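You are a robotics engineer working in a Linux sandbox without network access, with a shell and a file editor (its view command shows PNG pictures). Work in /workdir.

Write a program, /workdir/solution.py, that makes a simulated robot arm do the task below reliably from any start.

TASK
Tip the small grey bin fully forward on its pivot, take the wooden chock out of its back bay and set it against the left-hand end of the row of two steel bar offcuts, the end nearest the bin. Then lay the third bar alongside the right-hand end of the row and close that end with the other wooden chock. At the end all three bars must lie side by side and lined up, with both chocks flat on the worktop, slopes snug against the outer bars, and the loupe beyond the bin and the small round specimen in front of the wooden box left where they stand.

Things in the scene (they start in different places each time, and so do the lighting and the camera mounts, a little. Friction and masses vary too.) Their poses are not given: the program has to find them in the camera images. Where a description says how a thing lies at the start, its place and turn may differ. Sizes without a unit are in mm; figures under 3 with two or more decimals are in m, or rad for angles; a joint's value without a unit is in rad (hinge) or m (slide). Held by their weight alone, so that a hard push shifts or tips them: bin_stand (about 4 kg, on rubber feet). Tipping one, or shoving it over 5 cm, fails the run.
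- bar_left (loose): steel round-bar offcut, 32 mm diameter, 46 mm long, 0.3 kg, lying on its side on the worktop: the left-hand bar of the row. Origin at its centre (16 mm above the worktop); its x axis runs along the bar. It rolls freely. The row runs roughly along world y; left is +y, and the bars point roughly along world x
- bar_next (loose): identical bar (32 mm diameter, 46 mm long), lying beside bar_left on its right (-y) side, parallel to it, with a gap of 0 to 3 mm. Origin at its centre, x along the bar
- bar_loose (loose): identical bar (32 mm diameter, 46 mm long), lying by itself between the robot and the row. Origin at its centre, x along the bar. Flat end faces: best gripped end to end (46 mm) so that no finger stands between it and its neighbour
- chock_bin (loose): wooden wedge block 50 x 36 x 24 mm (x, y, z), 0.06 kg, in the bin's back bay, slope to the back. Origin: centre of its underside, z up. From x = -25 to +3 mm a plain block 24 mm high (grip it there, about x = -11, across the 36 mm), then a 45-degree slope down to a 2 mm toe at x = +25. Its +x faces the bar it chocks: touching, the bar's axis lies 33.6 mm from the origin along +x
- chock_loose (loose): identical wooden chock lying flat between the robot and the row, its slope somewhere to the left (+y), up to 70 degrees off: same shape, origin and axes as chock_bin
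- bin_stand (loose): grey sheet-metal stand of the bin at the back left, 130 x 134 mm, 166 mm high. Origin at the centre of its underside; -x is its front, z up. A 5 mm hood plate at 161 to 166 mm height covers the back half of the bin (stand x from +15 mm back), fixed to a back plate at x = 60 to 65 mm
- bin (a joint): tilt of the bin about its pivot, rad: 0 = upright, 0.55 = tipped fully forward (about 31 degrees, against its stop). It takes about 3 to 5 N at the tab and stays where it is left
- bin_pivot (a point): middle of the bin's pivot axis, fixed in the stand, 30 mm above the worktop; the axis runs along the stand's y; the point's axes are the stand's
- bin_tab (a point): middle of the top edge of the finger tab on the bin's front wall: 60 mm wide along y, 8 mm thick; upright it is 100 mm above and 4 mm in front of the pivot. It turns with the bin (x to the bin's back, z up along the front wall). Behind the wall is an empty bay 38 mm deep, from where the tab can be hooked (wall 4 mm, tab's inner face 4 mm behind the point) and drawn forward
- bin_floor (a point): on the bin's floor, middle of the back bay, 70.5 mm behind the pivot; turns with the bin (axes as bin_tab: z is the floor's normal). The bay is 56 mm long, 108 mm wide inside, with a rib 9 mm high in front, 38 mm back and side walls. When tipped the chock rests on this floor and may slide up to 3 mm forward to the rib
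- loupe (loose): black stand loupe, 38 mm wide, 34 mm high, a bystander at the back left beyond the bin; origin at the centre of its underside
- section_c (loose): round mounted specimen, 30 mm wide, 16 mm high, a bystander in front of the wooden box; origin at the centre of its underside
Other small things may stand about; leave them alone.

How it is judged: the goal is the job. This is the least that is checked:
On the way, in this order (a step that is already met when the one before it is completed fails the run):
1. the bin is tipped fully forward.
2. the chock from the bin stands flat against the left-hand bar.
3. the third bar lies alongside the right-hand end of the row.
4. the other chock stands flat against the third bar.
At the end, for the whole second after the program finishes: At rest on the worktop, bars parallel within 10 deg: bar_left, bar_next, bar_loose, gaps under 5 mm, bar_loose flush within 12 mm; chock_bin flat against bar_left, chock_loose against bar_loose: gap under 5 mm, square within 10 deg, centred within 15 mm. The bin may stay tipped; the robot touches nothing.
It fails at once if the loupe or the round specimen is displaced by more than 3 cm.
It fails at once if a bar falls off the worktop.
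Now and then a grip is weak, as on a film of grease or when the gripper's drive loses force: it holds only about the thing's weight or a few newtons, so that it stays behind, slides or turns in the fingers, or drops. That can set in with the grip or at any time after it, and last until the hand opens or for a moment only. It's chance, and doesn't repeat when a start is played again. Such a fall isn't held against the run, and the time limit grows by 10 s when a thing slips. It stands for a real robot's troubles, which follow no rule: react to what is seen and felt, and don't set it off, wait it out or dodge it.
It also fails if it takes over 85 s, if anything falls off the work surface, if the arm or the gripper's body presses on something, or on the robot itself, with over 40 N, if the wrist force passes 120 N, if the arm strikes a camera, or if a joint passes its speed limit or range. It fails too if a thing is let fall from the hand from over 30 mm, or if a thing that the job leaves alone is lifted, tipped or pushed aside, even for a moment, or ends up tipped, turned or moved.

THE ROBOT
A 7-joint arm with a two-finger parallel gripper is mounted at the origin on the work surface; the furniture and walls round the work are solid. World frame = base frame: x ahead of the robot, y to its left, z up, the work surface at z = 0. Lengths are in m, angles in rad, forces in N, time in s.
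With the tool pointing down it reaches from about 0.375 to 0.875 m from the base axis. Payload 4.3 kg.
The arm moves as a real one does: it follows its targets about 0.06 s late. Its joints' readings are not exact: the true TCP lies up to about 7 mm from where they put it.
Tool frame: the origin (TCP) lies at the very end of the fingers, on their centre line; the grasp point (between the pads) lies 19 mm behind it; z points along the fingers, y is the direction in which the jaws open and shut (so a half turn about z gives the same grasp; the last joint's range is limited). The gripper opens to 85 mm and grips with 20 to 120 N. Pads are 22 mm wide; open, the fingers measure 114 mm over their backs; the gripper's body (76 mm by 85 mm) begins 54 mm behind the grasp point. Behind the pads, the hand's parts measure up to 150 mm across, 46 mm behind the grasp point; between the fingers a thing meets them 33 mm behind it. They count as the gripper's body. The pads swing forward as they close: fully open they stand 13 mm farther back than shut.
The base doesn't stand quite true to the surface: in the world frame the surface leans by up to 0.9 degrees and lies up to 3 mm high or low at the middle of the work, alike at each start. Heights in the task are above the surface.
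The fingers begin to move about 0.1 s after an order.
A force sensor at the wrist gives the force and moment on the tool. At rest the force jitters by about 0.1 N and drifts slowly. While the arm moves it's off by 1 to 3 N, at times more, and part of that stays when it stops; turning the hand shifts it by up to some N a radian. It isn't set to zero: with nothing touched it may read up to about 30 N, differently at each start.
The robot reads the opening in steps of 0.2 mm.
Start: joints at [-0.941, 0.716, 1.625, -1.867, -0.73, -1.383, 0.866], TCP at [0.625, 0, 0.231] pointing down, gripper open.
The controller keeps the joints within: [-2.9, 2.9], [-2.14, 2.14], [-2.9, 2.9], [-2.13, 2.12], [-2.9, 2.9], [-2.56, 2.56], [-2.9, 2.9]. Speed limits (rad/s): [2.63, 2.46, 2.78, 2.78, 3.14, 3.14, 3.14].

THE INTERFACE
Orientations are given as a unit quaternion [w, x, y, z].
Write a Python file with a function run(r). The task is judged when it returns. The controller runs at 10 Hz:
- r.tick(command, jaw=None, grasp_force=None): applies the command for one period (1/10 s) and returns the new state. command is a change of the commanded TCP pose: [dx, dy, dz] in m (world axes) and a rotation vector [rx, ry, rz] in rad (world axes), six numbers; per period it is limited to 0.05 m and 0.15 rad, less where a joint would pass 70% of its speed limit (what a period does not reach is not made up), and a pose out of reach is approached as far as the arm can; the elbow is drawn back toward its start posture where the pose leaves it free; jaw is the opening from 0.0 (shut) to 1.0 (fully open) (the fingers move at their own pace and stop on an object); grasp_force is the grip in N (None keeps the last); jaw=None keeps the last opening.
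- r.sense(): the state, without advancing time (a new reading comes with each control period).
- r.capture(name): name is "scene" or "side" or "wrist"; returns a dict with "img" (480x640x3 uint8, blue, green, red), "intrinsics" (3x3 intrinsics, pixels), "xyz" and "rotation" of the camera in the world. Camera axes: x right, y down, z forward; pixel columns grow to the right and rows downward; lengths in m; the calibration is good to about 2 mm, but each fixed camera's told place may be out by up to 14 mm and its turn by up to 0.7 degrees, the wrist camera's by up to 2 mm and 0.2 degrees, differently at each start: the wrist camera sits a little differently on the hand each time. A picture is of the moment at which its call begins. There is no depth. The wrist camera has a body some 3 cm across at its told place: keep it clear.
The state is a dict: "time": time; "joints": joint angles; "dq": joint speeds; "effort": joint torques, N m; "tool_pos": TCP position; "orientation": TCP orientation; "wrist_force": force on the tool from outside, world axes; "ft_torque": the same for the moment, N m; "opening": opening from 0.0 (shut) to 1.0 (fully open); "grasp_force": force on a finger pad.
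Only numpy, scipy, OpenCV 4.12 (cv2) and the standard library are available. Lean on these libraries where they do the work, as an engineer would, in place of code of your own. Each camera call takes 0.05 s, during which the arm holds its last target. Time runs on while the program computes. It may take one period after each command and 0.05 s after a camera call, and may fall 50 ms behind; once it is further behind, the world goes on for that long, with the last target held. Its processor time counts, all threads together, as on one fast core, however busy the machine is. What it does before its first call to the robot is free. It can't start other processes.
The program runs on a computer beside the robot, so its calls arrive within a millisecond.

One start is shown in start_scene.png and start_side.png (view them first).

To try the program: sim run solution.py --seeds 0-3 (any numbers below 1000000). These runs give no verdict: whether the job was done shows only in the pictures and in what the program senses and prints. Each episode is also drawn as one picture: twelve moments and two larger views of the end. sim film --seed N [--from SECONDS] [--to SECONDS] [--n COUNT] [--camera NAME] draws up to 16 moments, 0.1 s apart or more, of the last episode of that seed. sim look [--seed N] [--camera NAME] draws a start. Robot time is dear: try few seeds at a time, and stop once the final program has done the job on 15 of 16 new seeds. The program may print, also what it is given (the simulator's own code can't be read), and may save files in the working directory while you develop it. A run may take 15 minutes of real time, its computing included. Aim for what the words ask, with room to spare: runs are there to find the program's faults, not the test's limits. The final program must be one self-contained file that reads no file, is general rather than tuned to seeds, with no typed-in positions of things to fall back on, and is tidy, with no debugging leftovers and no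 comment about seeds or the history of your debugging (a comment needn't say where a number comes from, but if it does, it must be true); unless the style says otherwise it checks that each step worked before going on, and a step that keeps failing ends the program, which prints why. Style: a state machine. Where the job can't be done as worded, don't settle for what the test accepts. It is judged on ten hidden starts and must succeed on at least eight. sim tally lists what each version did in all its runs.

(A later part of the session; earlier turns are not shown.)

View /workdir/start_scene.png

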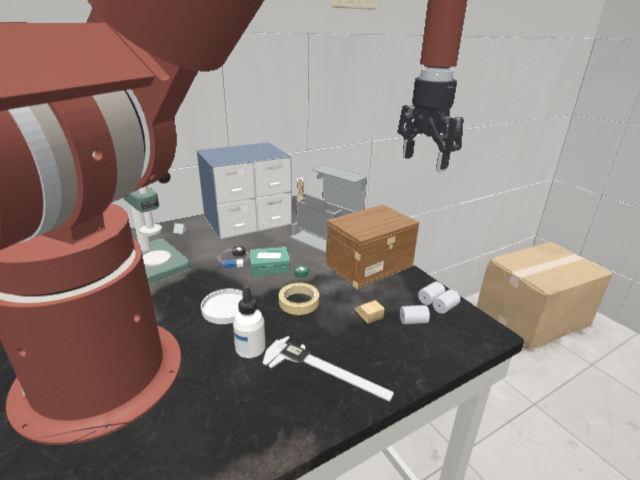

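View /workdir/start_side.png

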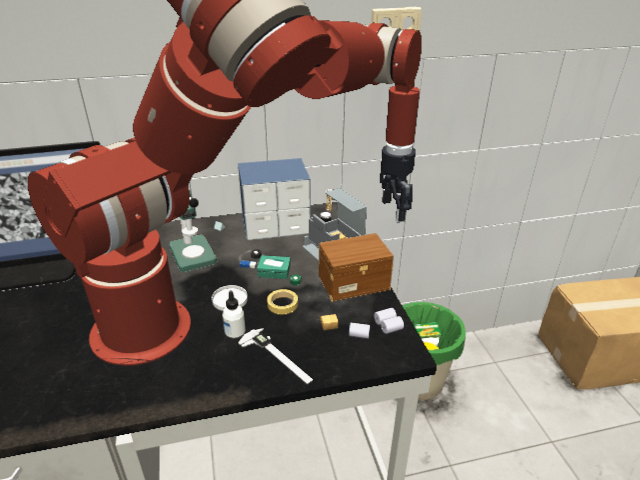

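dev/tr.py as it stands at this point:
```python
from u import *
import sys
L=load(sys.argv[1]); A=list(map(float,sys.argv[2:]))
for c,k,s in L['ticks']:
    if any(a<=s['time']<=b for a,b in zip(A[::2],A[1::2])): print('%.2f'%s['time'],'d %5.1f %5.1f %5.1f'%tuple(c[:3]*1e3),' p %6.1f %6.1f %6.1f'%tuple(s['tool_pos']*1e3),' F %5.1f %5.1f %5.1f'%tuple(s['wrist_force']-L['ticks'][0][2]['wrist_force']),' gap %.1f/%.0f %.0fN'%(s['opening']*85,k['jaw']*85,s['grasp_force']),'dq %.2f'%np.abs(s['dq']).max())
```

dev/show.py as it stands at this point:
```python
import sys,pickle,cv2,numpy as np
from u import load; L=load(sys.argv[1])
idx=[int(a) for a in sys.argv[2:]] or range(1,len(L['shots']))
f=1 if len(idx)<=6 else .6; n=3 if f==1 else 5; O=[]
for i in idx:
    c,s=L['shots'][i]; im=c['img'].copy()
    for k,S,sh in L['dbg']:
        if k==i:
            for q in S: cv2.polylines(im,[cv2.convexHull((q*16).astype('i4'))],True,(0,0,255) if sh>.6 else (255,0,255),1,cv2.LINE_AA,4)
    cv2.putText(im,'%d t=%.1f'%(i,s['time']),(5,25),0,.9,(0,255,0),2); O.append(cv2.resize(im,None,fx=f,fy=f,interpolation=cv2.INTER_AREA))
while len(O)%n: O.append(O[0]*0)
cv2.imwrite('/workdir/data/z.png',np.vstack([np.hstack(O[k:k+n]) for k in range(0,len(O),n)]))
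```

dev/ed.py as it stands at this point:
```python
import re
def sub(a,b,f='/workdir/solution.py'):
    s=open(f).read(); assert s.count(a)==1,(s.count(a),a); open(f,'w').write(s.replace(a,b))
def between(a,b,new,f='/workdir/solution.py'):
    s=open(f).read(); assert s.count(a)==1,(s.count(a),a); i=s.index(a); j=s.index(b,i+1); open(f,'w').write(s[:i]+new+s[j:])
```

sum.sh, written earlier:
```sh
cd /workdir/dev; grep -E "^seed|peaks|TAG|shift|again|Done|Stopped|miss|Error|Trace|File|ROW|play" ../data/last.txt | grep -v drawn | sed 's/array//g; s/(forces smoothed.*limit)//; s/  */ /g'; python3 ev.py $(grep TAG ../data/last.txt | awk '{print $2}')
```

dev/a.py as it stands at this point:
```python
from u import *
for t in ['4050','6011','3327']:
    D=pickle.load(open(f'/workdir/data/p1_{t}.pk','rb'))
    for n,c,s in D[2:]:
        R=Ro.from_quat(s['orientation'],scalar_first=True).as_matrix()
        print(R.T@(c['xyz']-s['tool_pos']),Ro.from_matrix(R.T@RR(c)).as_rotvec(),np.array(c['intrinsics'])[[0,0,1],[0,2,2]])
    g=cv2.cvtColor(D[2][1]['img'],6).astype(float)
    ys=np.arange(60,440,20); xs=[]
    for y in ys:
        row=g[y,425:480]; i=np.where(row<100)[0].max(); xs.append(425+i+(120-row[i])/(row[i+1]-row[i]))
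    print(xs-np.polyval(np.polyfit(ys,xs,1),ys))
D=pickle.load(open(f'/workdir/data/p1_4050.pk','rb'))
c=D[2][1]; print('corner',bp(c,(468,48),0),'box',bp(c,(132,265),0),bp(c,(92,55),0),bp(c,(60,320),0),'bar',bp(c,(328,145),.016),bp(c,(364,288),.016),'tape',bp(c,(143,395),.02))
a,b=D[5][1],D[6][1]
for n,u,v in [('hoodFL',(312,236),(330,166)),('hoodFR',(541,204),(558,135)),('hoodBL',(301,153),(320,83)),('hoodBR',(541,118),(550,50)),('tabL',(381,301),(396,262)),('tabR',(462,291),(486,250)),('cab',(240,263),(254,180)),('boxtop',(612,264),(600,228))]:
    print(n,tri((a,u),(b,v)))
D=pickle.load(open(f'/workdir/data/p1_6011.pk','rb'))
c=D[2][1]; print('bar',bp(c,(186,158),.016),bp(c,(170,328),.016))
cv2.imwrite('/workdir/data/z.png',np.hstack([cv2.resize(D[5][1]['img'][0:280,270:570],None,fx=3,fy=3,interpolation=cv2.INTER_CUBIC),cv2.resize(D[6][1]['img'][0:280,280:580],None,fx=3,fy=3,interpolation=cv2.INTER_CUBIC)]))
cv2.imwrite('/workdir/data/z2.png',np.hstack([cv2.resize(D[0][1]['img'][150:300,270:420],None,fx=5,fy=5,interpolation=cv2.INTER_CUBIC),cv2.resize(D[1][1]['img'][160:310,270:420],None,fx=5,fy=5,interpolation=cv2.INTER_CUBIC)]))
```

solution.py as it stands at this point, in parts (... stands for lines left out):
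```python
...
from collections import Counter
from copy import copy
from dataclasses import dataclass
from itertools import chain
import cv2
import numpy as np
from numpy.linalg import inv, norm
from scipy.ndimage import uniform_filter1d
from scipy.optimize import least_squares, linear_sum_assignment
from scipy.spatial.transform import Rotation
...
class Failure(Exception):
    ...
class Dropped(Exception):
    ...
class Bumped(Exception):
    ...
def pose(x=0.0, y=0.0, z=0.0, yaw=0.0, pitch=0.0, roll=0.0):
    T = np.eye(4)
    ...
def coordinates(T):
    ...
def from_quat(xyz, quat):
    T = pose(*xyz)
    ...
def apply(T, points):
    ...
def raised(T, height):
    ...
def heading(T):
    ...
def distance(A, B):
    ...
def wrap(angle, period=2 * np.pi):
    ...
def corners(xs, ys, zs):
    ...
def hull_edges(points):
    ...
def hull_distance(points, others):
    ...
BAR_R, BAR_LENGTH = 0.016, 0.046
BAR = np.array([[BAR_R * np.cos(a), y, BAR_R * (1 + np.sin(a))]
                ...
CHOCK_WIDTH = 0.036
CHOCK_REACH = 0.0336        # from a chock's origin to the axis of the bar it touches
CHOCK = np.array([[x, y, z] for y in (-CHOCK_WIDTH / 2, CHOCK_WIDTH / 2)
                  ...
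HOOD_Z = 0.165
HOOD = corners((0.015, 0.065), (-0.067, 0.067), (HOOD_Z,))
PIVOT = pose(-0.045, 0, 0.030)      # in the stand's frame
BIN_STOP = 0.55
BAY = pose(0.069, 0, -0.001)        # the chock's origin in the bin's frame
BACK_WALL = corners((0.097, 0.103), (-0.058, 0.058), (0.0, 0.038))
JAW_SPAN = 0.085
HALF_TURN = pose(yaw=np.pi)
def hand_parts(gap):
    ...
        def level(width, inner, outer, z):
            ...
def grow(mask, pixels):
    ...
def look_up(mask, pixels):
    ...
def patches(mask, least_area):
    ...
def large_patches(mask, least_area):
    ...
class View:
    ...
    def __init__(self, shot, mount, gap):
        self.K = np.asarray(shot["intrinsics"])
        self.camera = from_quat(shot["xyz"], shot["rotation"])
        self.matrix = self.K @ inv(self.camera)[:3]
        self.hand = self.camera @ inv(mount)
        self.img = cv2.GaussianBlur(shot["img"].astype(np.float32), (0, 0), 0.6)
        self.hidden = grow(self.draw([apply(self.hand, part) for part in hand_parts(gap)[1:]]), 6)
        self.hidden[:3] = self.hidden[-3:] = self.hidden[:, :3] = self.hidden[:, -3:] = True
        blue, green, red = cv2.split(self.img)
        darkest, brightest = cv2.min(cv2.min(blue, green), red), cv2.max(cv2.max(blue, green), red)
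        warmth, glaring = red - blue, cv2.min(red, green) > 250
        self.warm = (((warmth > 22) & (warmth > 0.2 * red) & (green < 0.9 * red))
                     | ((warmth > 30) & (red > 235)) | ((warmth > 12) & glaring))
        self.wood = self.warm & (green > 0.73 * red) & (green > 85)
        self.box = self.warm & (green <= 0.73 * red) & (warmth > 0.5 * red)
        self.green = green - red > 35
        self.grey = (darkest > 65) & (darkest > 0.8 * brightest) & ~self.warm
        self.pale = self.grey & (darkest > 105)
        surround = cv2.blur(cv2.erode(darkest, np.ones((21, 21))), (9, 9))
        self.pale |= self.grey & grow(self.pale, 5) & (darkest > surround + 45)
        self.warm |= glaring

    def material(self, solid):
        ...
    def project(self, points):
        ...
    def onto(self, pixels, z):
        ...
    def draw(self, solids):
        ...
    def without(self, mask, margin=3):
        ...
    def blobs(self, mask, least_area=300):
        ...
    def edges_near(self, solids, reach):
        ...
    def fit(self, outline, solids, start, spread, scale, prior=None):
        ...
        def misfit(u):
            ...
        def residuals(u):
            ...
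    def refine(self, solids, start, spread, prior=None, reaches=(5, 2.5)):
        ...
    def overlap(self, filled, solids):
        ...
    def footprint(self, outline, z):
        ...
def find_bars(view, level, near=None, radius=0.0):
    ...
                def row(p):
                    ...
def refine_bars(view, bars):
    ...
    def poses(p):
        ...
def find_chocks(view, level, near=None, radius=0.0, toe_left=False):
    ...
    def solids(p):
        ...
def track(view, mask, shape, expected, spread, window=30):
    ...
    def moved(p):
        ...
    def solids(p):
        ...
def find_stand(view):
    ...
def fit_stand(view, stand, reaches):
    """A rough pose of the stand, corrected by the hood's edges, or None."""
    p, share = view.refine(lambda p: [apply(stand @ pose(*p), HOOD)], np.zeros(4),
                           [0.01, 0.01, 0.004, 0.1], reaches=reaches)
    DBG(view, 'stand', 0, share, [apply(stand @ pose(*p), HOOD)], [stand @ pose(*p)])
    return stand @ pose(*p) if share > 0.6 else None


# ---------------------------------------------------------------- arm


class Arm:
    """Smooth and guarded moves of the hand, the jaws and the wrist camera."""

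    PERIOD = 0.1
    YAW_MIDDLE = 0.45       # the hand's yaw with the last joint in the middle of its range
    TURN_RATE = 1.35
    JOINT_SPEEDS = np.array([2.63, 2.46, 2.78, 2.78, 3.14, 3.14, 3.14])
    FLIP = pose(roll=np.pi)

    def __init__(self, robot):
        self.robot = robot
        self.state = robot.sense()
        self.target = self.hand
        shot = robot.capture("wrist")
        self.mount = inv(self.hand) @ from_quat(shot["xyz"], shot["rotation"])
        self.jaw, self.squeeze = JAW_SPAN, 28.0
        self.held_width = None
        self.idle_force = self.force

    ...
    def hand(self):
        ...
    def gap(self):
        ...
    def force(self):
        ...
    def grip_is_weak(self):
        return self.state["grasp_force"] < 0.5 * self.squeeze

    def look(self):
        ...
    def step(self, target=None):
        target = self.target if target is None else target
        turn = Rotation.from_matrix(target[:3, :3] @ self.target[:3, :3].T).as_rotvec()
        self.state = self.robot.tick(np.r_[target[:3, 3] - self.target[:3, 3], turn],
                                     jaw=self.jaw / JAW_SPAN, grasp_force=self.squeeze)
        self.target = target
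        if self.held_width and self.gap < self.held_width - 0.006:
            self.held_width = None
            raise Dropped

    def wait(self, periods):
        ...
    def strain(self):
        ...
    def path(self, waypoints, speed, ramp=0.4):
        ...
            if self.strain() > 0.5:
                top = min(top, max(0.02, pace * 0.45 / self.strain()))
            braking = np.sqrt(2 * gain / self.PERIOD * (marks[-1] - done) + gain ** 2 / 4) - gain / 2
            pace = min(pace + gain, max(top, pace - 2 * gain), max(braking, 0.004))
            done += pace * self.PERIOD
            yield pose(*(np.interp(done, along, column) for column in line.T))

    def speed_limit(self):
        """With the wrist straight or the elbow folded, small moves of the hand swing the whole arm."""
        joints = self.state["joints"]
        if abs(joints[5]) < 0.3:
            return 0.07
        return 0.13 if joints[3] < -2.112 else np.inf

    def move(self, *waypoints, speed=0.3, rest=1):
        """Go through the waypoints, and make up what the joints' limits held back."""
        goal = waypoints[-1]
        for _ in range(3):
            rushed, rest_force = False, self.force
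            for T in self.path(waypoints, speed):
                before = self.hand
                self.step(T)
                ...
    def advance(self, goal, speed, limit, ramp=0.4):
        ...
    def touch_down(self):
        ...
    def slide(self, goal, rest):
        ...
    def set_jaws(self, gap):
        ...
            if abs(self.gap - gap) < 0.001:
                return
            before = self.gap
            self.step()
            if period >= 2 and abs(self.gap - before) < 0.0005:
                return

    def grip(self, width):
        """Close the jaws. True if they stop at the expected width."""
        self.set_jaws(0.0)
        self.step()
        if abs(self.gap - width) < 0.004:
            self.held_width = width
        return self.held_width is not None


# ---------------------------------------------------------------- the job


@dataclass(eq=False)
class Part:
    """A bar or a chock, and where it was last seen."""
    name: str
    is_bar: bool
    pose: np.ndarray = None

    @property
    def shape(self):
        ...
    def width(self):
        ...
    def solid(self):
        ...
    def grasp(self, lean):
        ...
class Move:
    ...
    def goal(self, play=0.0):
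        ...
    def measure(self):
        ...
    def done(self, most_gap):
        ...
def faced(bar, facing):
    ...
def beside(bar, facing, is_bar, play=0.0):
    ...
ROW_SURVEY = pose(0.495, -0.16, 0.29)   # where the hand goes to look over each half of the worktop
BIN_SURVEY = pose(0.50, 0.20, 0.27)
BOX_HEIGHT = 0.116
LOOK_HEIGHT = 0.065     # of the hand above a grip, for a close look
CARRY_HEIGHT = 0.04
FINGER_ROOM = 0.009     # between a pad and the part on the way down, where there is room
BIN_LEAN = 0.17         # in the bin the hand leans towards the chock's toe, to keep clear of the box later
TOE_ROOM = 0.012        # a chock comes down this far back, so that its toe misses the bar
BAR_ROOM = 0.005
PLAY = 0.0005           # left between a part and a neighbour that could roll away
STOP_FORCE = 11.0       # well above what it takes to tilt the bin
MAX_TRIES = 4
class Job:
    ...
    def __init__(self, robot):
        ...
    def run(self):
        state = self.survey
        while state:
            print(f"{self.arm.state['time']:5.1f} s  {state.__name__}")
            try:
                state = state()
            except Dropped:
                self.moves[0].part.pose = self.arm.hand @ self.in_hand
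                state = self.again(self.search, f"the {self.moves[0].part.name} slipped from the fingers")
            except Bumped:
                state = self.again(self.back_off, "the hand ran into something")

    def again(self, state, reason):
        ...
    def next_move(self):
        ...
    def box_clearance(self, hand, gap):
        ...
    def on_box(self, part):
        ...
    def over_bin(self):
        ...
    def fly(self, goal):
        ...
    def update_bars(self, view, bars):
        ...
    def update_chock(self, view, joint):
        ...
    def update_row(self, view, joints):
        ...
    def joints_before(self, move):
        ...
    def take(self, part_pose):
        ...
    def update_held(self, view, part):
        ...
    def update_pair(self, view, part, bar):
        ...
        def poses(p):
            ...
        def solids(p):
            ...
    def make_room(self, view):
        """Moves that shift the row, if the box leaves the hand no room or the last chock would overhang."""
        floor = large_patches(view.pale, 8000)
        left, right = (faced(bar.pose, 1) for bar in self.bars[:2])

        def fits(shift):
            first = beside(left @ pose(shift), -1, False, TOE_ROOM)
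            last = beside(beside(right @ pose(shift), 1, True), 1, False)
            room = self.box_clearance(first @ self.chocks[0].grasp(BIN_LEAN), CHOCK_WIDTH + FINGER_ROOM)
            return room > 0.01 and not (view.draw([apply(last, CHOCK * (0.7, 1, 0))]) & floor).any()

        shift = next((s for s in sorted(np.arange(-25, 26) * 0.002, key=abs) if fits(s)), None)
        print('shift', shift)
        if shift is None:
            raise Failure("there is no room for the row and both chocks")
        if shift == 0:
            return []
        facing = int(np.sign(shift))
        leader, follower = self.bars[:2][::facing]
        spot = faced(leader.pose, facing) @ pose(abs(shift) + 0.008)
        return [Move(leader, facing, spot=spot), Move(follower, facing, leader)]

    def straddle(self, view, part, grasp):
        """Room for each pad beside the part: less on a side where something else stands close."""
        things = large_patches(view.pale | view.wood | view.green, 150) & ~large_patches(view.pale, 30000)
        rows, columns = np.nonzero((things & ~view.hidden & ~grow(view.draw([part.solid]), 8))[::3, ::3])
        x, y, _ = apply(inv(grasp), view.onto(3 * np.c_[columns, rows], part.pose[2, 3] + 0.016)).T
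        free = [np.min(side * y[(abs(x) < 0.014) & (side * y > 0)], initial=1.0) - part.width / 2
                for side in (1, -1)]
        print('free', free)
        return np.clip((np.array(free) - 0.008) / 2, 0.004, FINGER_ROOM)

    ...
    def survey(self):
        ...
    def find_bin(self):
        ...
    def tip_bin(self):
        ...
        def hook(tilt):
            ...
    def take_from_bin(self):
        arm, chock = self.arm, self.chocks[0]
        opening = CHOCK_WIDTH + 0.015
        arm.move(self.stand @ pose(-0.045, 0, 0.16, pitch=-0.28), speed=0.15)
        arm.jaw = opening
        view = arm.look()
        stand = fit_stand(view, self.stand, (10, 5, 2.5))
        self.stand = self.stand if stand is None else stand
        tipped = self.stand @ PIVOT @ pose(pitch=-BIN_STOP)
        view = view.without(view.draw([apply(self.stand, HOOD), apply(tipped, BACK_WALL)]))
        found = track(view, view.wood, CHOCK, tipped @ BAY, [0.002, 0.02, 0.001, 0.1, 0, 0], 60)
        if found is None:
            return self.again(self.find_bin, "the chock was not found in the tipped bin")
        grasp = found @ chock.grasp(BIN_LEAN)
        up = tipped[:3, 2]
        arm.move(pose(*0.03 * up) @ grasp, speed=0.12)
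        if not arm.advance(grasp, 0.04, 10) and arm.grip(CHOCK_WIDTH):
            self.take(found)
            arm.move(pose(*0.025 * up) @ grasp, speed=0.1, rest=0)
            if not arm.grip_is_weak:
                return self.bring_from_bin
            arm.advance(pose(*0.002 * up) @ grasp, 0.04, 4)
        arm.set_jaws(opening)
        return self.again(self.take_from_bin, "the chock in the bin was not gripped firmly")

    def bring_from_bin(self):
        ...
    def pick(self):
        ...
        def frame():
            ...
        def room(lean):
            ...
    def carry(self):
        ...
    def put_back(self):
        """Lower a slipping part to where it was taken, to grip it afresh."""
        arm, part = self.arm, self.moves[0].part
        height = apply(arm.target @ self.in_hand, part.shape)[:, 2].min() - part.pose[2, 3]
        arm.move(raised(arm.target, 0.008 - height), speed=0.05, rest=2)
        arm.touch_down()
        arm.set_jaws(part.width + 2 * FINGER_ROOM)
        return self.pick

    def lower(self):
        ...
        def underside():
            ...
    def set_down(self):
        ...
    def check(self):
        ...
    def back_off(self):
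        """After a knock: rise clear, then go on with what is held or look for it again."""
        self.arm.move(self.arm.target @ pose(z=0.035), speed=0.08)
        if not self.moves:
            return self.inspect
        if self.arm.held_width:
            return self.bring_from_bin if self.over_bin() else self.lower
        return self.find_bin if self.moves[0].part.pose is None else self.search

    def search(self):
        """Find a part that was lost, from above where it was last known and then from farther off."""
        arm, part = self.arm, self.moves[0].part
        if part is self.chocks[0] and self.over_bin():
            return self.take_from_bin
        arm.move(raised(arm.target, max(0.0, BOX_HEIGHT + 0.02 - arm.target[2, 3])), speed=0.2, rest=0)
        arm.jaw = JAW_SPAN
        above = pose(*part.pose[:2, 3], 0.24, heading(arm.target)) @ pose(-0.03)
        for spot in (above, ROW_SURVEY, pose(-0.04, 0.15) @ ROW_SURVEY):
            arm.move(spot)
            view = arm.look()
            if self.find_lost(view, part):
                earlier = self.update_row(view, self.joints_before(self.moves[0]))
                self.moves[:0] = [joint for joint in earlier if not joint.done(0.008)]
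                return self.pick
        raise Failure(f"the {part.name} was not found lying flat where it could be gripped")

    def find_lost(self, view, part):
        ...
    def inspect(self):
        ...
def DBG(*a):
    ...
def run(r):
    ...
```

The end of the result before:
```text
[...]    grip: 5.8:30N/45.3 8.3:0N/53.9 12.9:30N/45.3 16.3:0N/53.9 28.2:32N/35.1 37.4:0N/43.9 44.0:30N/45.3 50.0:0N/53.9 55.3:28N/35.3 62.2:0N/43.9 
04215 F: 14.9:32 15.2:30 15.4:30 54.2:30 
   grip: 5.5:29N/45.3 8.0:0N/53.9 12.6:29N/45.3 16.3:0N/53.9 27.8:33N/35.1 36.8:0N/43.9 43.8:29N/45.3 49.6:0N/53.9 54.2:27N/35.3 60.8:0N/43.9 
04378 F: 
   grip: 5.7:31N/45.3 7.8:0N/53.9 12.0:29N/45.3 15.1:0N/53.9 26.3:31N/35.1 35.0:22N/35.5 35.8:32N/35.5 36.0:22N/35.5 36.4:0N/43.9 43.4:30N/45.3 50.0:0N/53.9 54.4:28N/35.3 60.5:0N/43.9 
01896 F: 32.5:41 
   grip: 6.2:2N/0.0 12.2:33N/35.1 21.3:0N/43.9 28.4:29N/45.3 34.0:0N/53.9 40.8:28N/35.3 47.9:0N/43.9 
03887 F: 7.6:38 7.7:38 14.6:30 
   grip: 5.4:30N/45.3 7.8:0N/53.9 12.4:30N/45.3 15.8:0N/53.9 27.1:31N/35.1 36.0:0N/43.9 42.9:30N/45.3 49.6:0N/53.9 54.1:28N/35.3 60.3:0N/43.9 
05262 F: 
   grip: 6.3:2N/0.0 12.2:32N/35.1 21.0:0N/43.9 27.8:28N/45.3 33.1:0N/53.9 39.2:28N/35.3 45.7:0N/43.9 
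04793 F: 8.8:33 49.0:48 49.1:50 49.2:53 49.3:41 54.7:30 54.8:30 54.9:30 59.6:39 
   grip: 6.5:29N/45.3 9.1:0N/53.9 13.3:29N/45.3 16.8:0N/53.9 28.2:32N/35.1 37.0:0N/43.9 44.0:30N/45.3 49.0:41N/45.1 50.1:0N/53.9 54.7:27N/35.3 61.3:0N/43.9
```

```bash
cd /workdir; sim tally | tail -4; grep drawn data/last.txt | head -2; cat > dev/ends.py <<'E'
import cv2,re,numpy as np
O=[]
for s,f in re.findall(r'seed (\d+) drawn, picture: (\S+)',open('/workdir/data/last.txt').read()):
    im=cv2.imread(f); a=im[675:,200:500]; b=cv2.resize(im[675+150:675+350,600+230:600+430],(300,300))
    O.append(cv2.putText(cv2.convertScaleAbs(np.vstack([a,b]),alpha=1.3),s,(5,40),0,1,(0,0,255),2))
n=6
while len(O)%n: O.append(O[0]*0)
cv2.imwrite('/workdir/data/z2.png',np.vstack([np.hstack(O[k:k+n]) for k in range(0,len(O),n)]))
E
cd dev; python3 ends.py; python3 tr.py 03275 35.2 37 40.2 41.8;  sed -n '/^seed 9/,/^seed 10/p' ../data/last.txt | sed -n '/ 3[4-9].* s  pick/,$p' | cut -c1-170 | head -50; python3 show.py 03275 13 14 15 16 20 21 
```

View /workdir/data/z2.png

View /workdir/data/z.png

```text
version 7, dev/t.py: 4 runs, on seeds 1-4; peak wrist force 109 N, highest fall 5 mm, largest shift of a thing to be left alone 0 mm
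version 8, dev/t.py: 6 runs, on seeds 2-3,5-8; peak wrist force 101 N, highest fall 0 mm, largest shift of a thing to be left alone 0 mm
version 9, dev/t.py: 10 runs, on seeds 9-18; peak wrist force 57 N, highest fall 0 mm, largest shift of a thing to be left alone 0 mm
The program as it stands hasn't run.
seed 9 drawn, picture: /workdir/pics/film_30_9.png
seed 10 drawn, picture: /workdir/pics/film_30_10.png
35.23 d   0.0   0.0   8.5  p  562.6 -213.5   67.5  F   0.2  -0.1   0.5  gap 63.9/64 0N dq 0.18
35.33 d   0.0   0.0   3.0  p  563.4 -215.3   76.2  F  -0.0  -0.1   1.1  gap 63.9/64 0N dq 0.06
35.43 d   0.0   0.0   0.0  p  562.8 -216.1   77.2  F  -0.2  -0.4   0.2  gap 63.9/64 0N dq 0.03
35.58 d  -2.9  -0.2  -0.1  p  561.0 -215.6   75.1  F  -0.6  -0.3   0.0  gap 63.9/54 0N dq 0.16
35.68 d  -5.9  -0.4  -0.1  p  557.9 -219.9   74.1  F   0.7  -1.1   0.3  gap 54.1/54 0N dq 0.30
35.78 d  -8.8  -0.7  -0.2  p  551.6 -220.5   73.0  F   0.3   0.2   0.4  gap 53.9/54 0N dq 0.45
35.88 d -11.7  -0.9  -0.2  p  542.0 -219.3   72.5  F  -0.2  -1.1   0.5  gap 53.9/54 0N dq 0.59
35.98 d -11.7  -0.9  -0.2  p  530.4 -219.3   72.6  F  -1.7  -0.5   1.3  gap 53.9/54 0N dq 0.65
36.08 d -11.7  -0.9  -0.2  p  517.1 -218.7   72.9  F   1.1   0.7  -0.6  gap 53.9/54 0N dq 0.74
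36.18 d -11.7  -0.9  -0.2  p  506.1 -218.2   73.0  F   0.1   0.5   0.8  gap 53.9/54 0N dq 0.81
36.28 d -11.7  -0.9  -0.2  p  498.6 -211.2   70.1  F  -0.6  -0.8   2.7  gap 53.9/54 0N dq 1.79
36.38 d  -9.3  -0.7  -0.2  p  491.2 -208.8   65.0  F   4.4   0.4  -0.2  gap 53.9/54 0N dq 2.28
36.48 d  -5.1  -0.4  -0.1  p  473.1 -227.6   70.3  F  -2.3  -2.4   1.0  gap 53.9/54 0N dq 1.99
36.58 d  -3.2  -0.2  -0.1  p  467.7 -231.8   75.4  F  -1.1  -1.6   0.4  gap 53.9/54 0N dq 1.02
36.68 d  -5.5  -0.4  -0.1  p  469.9 -222.5   73.1  F  -0.1  -0.6  -1.2  gap 53.9/54 0N dq 1.27
36.78 d  -2.3  -0.2  -0.0  p  466.3 -217.5   68.4  F   0.6   0.4  -0.6  gap 53.9/54 0N dq 0.97
36.88 d   0.0   0.0   0.0  p  458.2 -222.2   67.7  F  -1.3  -1.9   0.4  gap 53.9/54 0N dq 0.09
36.98 d   0.0   0.0   0.0  p  462.2 -217.7   68.1  F   0.1  -0.8   1.0  gap 53.9/54 0N dq 0.27
40.23 d   0.0   0.0   0.0  p  466.4 -223.4    8.9  F  -0.2  -0.7   0.2  gap 53.9/0 0N dq 0.00
40.33 d   0.0   0.0   0.0  p  466.4 -223.4    8.9  F  -0.4  -0.7  -0.1  gap 40.8/0 0N dq 0.00
40.43 d   0.0   0.0   0.0  p  466.5 -223.4    8.9  F  -4.8   3.5  31.6  gap 35.3/0 28N dq 0.00
40.53 d   0.0   0.0   0.0  p  466.5 -223.4    8.9  F   1.3  -0.2   2.3  gap 35.1/0 32N dq 0.01
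40.63 d   0.0   0.0   0.0  p  466.4 -223.4    8.9  F  -0.0  -0.7  -0.3  gap 35.5/0 15N dq 0.00
40.73 d  -0.0  -0.0   3.7  p  466.5 -223.4    9.1  F  -0.4  -0.8  -1.0  gap 35.5/0 12N dq 0.02
40.83 d   0.0   0.0   7.5  p  466.5 -222.6   12.4  F  -0.1  -0.5  -1.9  gap 35.5/0 12N dq 0.20
40.93 d   0.0   0.0  11.2  p  465.3 -221.2   21.8  F  -0.0  -0.5  -2.0  gap 35.5/0 12N dq 0.27
41.03 d   0.0   0.0   9.7  p  467.0 -221.1   35.6  F  -0.4  -0.8  -0.6  gap 35.5/0 12N dq 0.28
41.13 d   0.0   0.0   6.0  p  468.7 -222.9   47.2  F   0.3  -0.7   0.4  gap 35.5/0 12N dq 0.17
41.23 d   0.0   0.0   1.8  p  468.6 -224.9   52.2  F  -0.0  -1.1   0.3  gap 35.5/0 12N dq 0.04
41.38 d  -0.0  -0.0  -1.2  p  467.5 -224.5   50.7  F   0.1  -0.3  -0.5  gap 35.5/0 12N dq 0.05
41.48 d   0.0   0.0  -2.5  p  465.1 -223.8   47.3  F  -0.1  -0.7  -0.3  gap 35.5/0 12N dq 0.08
41.58 d   0.0   0.0  -3.7  p  464.2 -223.6   43.3  F  -0.3  -1.1  -0.1  gap 35.5/0 12N dq 0.12
41.68 d   0.0   0.0  -5.0  p  465.2 -223.9   38.8  F  -0.1  -0.5  -0.4  gap 35.5/0 12N dq 0.12
41.78 d   0.0   0.0  -5.0  p  465.6 -223.6   33.7  F  -0.2  -0.9  -0.1  gap 35.5/0 12N dq 0.11
     35.4 s  pick
    lean 0 0.012
            miss 37.7 True [  0.7  -5.   -5.1 -38.4 -38.2  -2.1] [-0.87  0.56  0.68 -2.12 -0.54 -0.68 -2.53]
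           13 chock [0.45 0.93] 0.93 [ 0.457  -0.2198 -0.0004  2.7683  0.    ]
    free [np.float64(0.982), np.float64(0.10995536039035243)]
     40.6 s  carry
           14 track [-0.     -0.0003  0.0012 -0.0118] 0.99 0.94 [ 0.4595 -0.221   0.044   2.7672 -0.0038]
    held 0.001516319555390346
             the loose chock is slipping; trying again
     41.2 s  put_back
     45.8 s  pick
    lean 0 0.012
           15 chock [0.48 0.94] 0.94 [ 0.4567 -0.2184 -0.0004  2.7815  0.    ]
    free [np.float64(0.982), np.float64(0.982)]
     49.1 s  carry
           16 track [-0.0008 -0.0002  0.0004  0.0241] 0.99 0.88 [ 0.4587 -0.2195  0.0428  2.781   0.0305]
           16 track [-0.0008 -0.0002  0.0004  0.0225] 0.99 0.9 [ 0.4587 -0.2195  0.0428  2.781   0.029 ]
    held 0.001230219037726896
     51.2 s  lower
           17 track [-0.0001 -0.0001 -0.0001  0.0178] 0.99 0.86 [ 0.571  -0.2641  0.039   1.6783  0.0376]
           17 track [-0.     -0.     -0.0001 -0.0043] 0.99 0.82 [ 0.5709 -0.2639  0.039   1.6783  0.0155]
    held 0.0005898412823051372
           17 bars 0 0.67 [ 0.5632 -0.2195  0.0025  1.6829  0.    ]
     52.1 s  set_down
    touch -0.006970651999380455 [ 0.5684 -0.2646  0.0005  1.6831  0.0005  0.0004]
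           18 pair [-0.0007  0.0008  0.0005 -0.0006  0.0002] 0 0.76 [ 0.5678 -0.2638  0.0017  1.6831  0.    ] [ 0.5631 -0.2201  0.0017  1.6829  0.    ]
    play -0.003162257578169791
     57.1 s  check
           19 bars 0 1.0 [ 0.5624 -0.2132  0.0003  1.6856  0.    ] [ 0.5583 -0.1811  0.0003  1.6878  0.    ] [ 0.554  -0.1486  0.0003  1.6891  0.    ]
           19 track [-0.0031 -0.     -0.      0.0111] 0.98 0.92 [ 0.5666 -0.2497  0.0003  1.6968  0.    ]
    ROW [('next ', array([ 0.8, -0.5, -1.3])), ('third', array([ 0.3, -0.3, -2.2])), ('loose', array([ 3.1, -0. , 11.1]))]
     57.1 s  inspect
           20 bars 0 1.0 [ 0.5619 -0.2131  0.0006  1.6803  0.    ] [ 0.5579 -0.1815  0.0006  1.6863  0.    ] [ 0.5537 -0.1497  0.0006  1.6806  0.    ]
           20 track [-0.0006  0.0004 -0.      0.0073] 0.99 1.0 [ 0.5508 -0.1156  0.0005 -1.4602  0.    ]
           20 track [ 0.0009 -0.0002 -0.     -0.0016] 0.97 1.0 [ 0.5661 -0.2487  0.0006  1.6899  0.    ]
    ROW [('next ', array([ 0. , -0.7,  5.7])), ("bin's", array([0.6, 0.9, 0.8])), ('third', array([-0.1, -0.4, -6. ])), ('loose', array([ 2.2, -0.2,  9.6]))]
    Done: gaps of 0.0, 0.6, 0.0, 2.2 mm.
seed 10: ran (49.2 s)
seed 9 drawn, picture: /workdir/pics/film_30_9.png
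seed 10 drawn, picture: /workdir/pics/film_30_10.png
Traceback (most recent call last):
  File "/workdir/dev/show.py", line 6, in <module>
    c,s=L['shots'][i]; im=c['img'].copy()
        ~~~~~~~~~~^^^
IndexError: list index out of range
```

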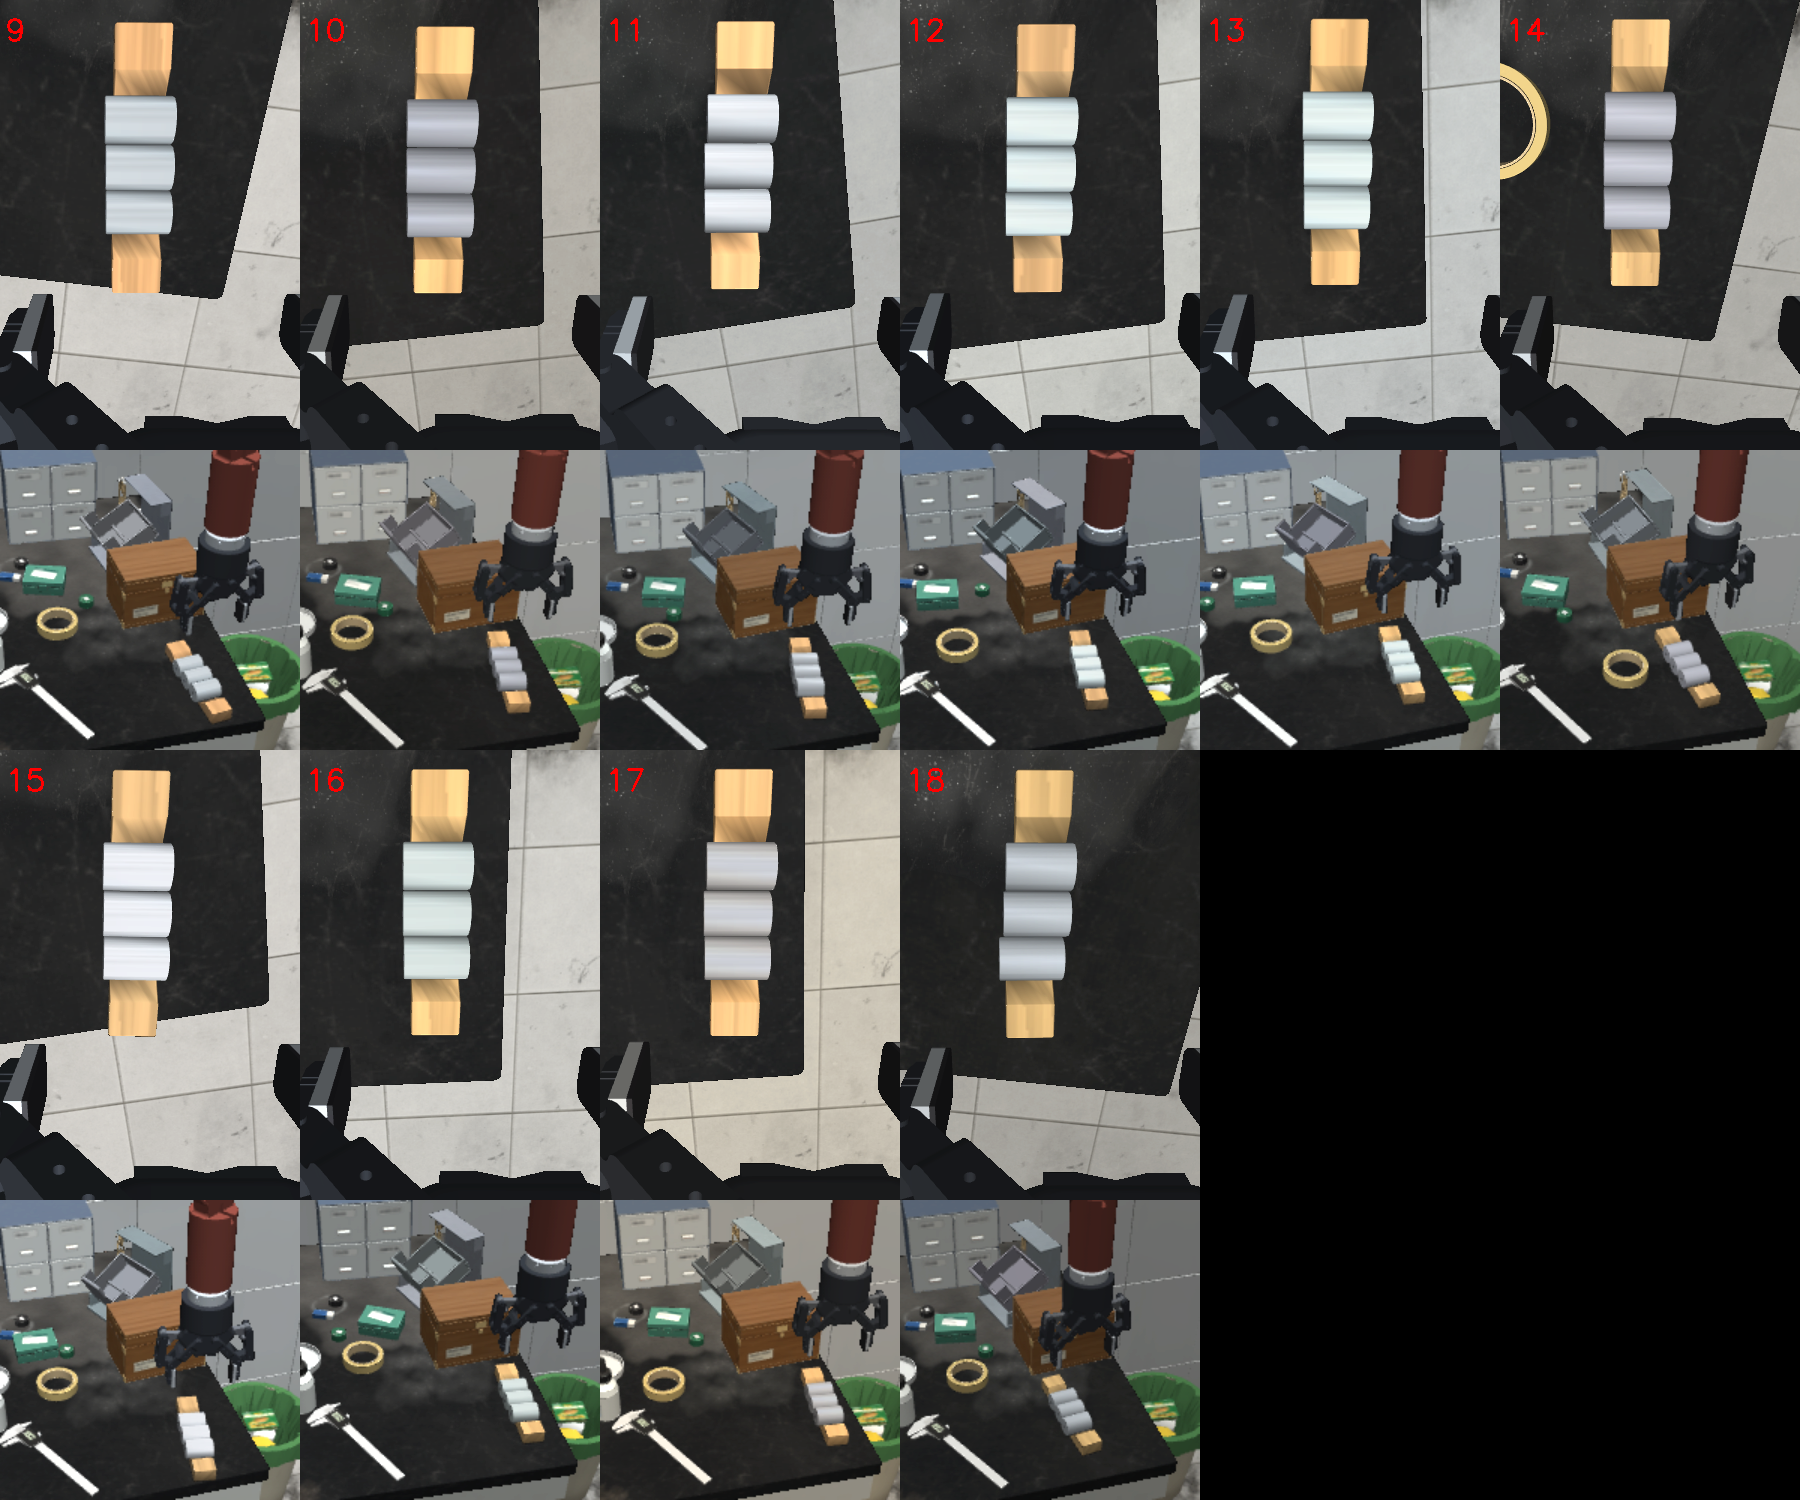

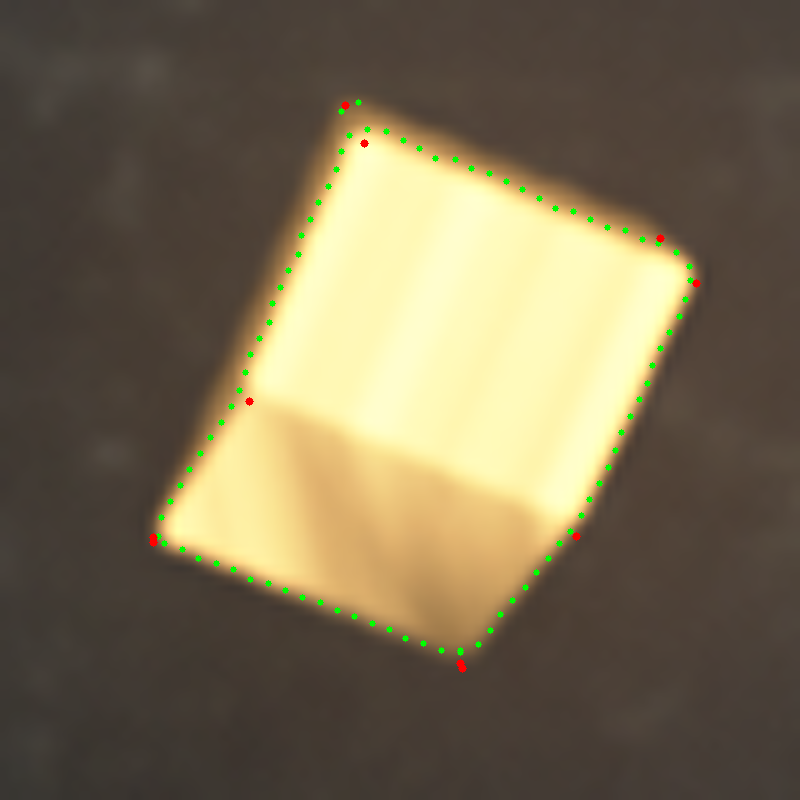

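```bash
cd /workdir/dev; cat > e8.py <<'E'
from ed import *
between("    def speed_limit","    def move",'''    def speed_limit(self):
        """With the wrist straight or the elbow folded, small moves of the hand swing the whole arm."""
        elbow, wrist = np.asarray(self.state["joints"])[[3, 5]]
        if abs(wrist) < 0.3:
            return 0.07
        if elbow < self.ELBOW_FOLDED:
            return np.clip(1.3 * self.speed * min(1, 0.3 / (self.strain() + 1e-3)), 0.04, 0.14)
        return 0.06 if elbow + 0.2 * self.state["dq"][3] < self.ELBOW_FOLDED else np.inf

''')
sub("    FLIP = pose(roll=np.pi)\n","    ELBOW_FOLDED = -2.112\n    FLIP = pose(roll=np.pi)\n")
sub("        self.target = target\n        if self.held","        self.speed = norm(target[:3, 3] - self.target[:3, 3]) / self.PERIOD\n        self.target = target\n        if self.held")
sub("        self.target = self.hand\n        shot","        self.target, self.speed = self.hand, 0.0\n        shot")
between("    def grip(self","# ---------------------------------------------------------------- the job",'''    def grip(self, width):
        """Close the jaws, a second time if they feel weak. True if they stop at the expected width."""
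        for attempt in range(2):
            if attempt:
                self.set_jaws(width + 0.008)
            self.set_jaws(0.0)
            self.step()
            if abs(self.gap - width) > 0.004:
                return False
            if not self.grip_is_weak:
                break
        self.held_width = width
        return True


''')
sub('self.state["grasp_force"] < 0.5 * self.squeeze','self.state["grasp_force"] < 0.6 * self.squeeze')
sub('''        arm.move(raised(arm.target, 0.008 - height), speed=0.05, rest=2)
        arm.touch_down()
''','''        arm.move(raised(arm.target, 0.005 - height), speed=0.05, rest=0)
        arm.touch_down()
''')
sub("        self.pale = self.grey & (darkest > 105)\n","        self.bright = darkest > 105\n        self.pale = self.grey & self.bright\n")
sub("floor = large_patches(view.pale, 8000)","floor = large_patches(view.bright, 8000)")
sub("~large_patches(view.pale, 30000)","~large_patches(view.bright, 30000)")
sub('''        if found is None:
            return self.again(self.find_bin, "the chock was not found in the tipped bin")
''','''        if found is None:
            return self.again(self.find_bin if chock.pose is None else self.search,
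                              "the chock was not found in the tipped bin")
''')
sub('''        if part is self.chocks[0] and self.over_bin():
            return self.take_from_bin
        arm.move(raised(arm.target, max(0.0, BOX_HEIGHT + 0.02 - arm.target[2, 3])), speed=0.2, rest=0)
''','''        clear = HOOD_Z + 0.02 if self.over_bin() else BOX_HEIGHT + 0.02
        arm.move(raised(arm.target, max(0.0, clear - arm.target[2, 3])), speed=0.2, rest=0)
''')
sub('''                state = self.again(self.search, f"the {self.moves[0].part.name} slipped from the fingers")''','''                state = self.again(self.take_from_bin if self.over_bin() else self.search,
                                   f"the {self.moves[0].part.name} slipped from the fingers")''')
sub('''        return self.find_bin if self.moves[0].part.pose is None else self.search
''','''        return self.find_bin if self.over_bin() or self.moves[0].part.pose is None else self.search
''')
E
python3 e8.py; cat > inj.py <<'E'

_tick=_R.tick; _st={'n':0,'left':0,'done':False,'grips':0,'was':False}
def _t2(s,c,jaw=None,grasp_force=None):
    st=s.r.sense(); p=st['tool_pos']; held=jaw==0 and st['opening']>.35 and st['grasp_force']>10
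    bar=st['opening']>.48
    if held and not _st['done'] and _PLAN[os.path.basename(_F[0].name)[1:6]](p,bar,st['time']):
        _st['done']=True; _st['left']=2; _st['o']=st['opening']+.04; print('INJECT',st['time'],p)
    if _st['left']: _st['left']-=1; jaw=_st['o']
    return _tick(s,c,jaw=jaw,grasp_force=grasp_force)
import os
_R.tick=_t2
_PLAN={'03327':lambda p,b,t:p[1]>.15 and p[2]>.085,   # in bin
       '04544':lambda p,b,t:.0<p[1]<.1,  # over box
       '04932':lambda p,b,t:t>15 and not b and p[1]<0 and p[2]<.056, # hover chock 1
       '06004':lambda p,b,t:b and p[2]>.04 and p[0]>.51, # bar mid carry
       '02995':lambda p,b,t:b and p[2]>.04 and p[1]<-.12, # bar moving sideways
       '02722':lambda p,b,t:p[1]>.15 and p[2]>.115}
E
cd ..; cat solution.py dev/wrap.py dev/inj.py > dev/t.py; sim run dev/t.py --seeds 2-3,5-6,8,10 > data/last.txt; grep INJECT data/last.txt; bash dev/sum.sh
```

```text
    INJECT 13.7167 [0.5253 0.2128 0.0872]
    INJECT 15.65 [0.4965 0.0954 0.1462]
    INJECT 17.25 [ 0.5758 -0.0448  0.0526]
    INJECT 31.25 [ 0.527  -0.2086  0.0509]
    INJECT 30.825 [ 0.4732 -0.1336  0.0503]
    INJECT 14.5 [0.483  0.2099 0.118 ]
seed 2: ran (21.87 s, 0.42 s of it while the program computed)
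 peaks : {'wrist_N': 19.68, 'joint_speed': 0.6}
 TAG 03327
 shift 0.0
 the bin's chock slipped from the fingers; trying again
 the chock was not found in the tipped bin; trying again
 miss 17.0 False [ 2.5 0.4 4.4 0.6 -4.1 -0.8] [ 0.13 0.33 0.47 -1.82 -0.17 -1.03 0.47]
 Stopped: the bin's chock was not found lying flat where it could be gripped.
seed 3: ran (54.68 s, 0.23 s of it while the program computed)
 peaks : {'wrist_N': 36.2, 'joint_speed': 0.4}
 TAG 04544
 shift 0.0
 the bin's chock slipped from the fingers; trying again
 Done: gaps of 0.9, 0.3, 0.0, 1.1 mm.
seed 5: ran (55.01 s, 0.21 s of it while the program computed)
 peaks : {'wrist_N': 36.9, 'joint_speed': 0.5}
 TAG 04932
 shift 0.0
 the bin's chock slipped from the fingers; trying again
 Done: gaps of 0.4, 0.3, 0.0, 0.8 mm.
seed 6: ran (37.4 s)
 peaks : {'wrist_N': 20.88, 'joint_speed': 0.45}
 TAG 06004
 shift 0.0
 the third bar slipped from the fingers; trying again
 Stopped: the third bar was not found lying flat where it could be gripped.
seed 8: ran (71.98 s, 0.28 s of it while the program computed)
 peaks : {'wrist_N': 29.09, 'joint_speed': 0.53}
 TAG 02995
 shift 0.0
 the third bar slipped from the fingers; trying again
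 the third bar was not gripped; trying again
 the third bar was not gripped; trying again
 the third bar was not gripped; trying again
 Done: gaps of 0.1, 0.8, 0.0, 0.9 mm.
seed 10: ran (21.97 s, 0.42 s of it while the program computed)
 peaks : {'wrist_N': 15.92, 'joint_speed': 0.56}
 TAG 02722
 shift 0.0
 the bin's chock slipped from the fingers; trying again
 the chock was not found in the tipped bin; trying again
 miss 17.1 False [ 2.4 0.7 4.4 0.2 -4.9 -1.1] [ 0.31 0.29 0.26 -1.87 -0.09 -0.99 0.36]
 Stopped: the bin's chock was not found lying flat where it could be gripped.
03327 F: 
   grip: 7.0:3N/0.0 12.9:32N/35.1 13.9:0N/38.4 
04544 F: 50.5:32 50.6:37 
   grip: 7.0:2N/0.0 12.9:32N/35.1 15.8:0N/38.4 20.4:27N/35.3 27.3:0N/43.9 34.1:29N/45.3 39.9:0N/53.9 44.8:27N/35.3 48.6:6N/35.7 49.2:32N/35.1 51.4:0N/43.9 
04932 F: 24.5:37 24.6:37 24.8:37 24.9:35 
   grip: 7.0:2N/0.0 13.1:33N/35.1 17.4:0N/38.4 22.7:27N/35.3 26.2:0N/43.9 33.1:29N/45.3 38.5:0N/53.9 44.3:28N/35.3 51.6:0N/43.9 
06004 F: 
   grip: 6.9:2N/0.0 12.9:33N/35.1 13.2:10N/35.7 13.3:0N/43.9 13.6:33N/35.1 22.3:0N/43.9 29.7:29N/45.3 31.4:0N/48.6 
02995 F: 
   grip: 7.0:2N/0.0 13.1:32N/35.1 22.0:0N/43.9 29.2:30N/45.3 31.0:0N/48.2 51.9:10N/45.5 52.0:28N/45.3 56.8:0N/53.9 61.6:27N/35.3 68.7:0N/43.9 
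02722 F: 
   grip: 7.0:3N/0.0 13.0:32N/35.1 14.7:0N/38.4
```

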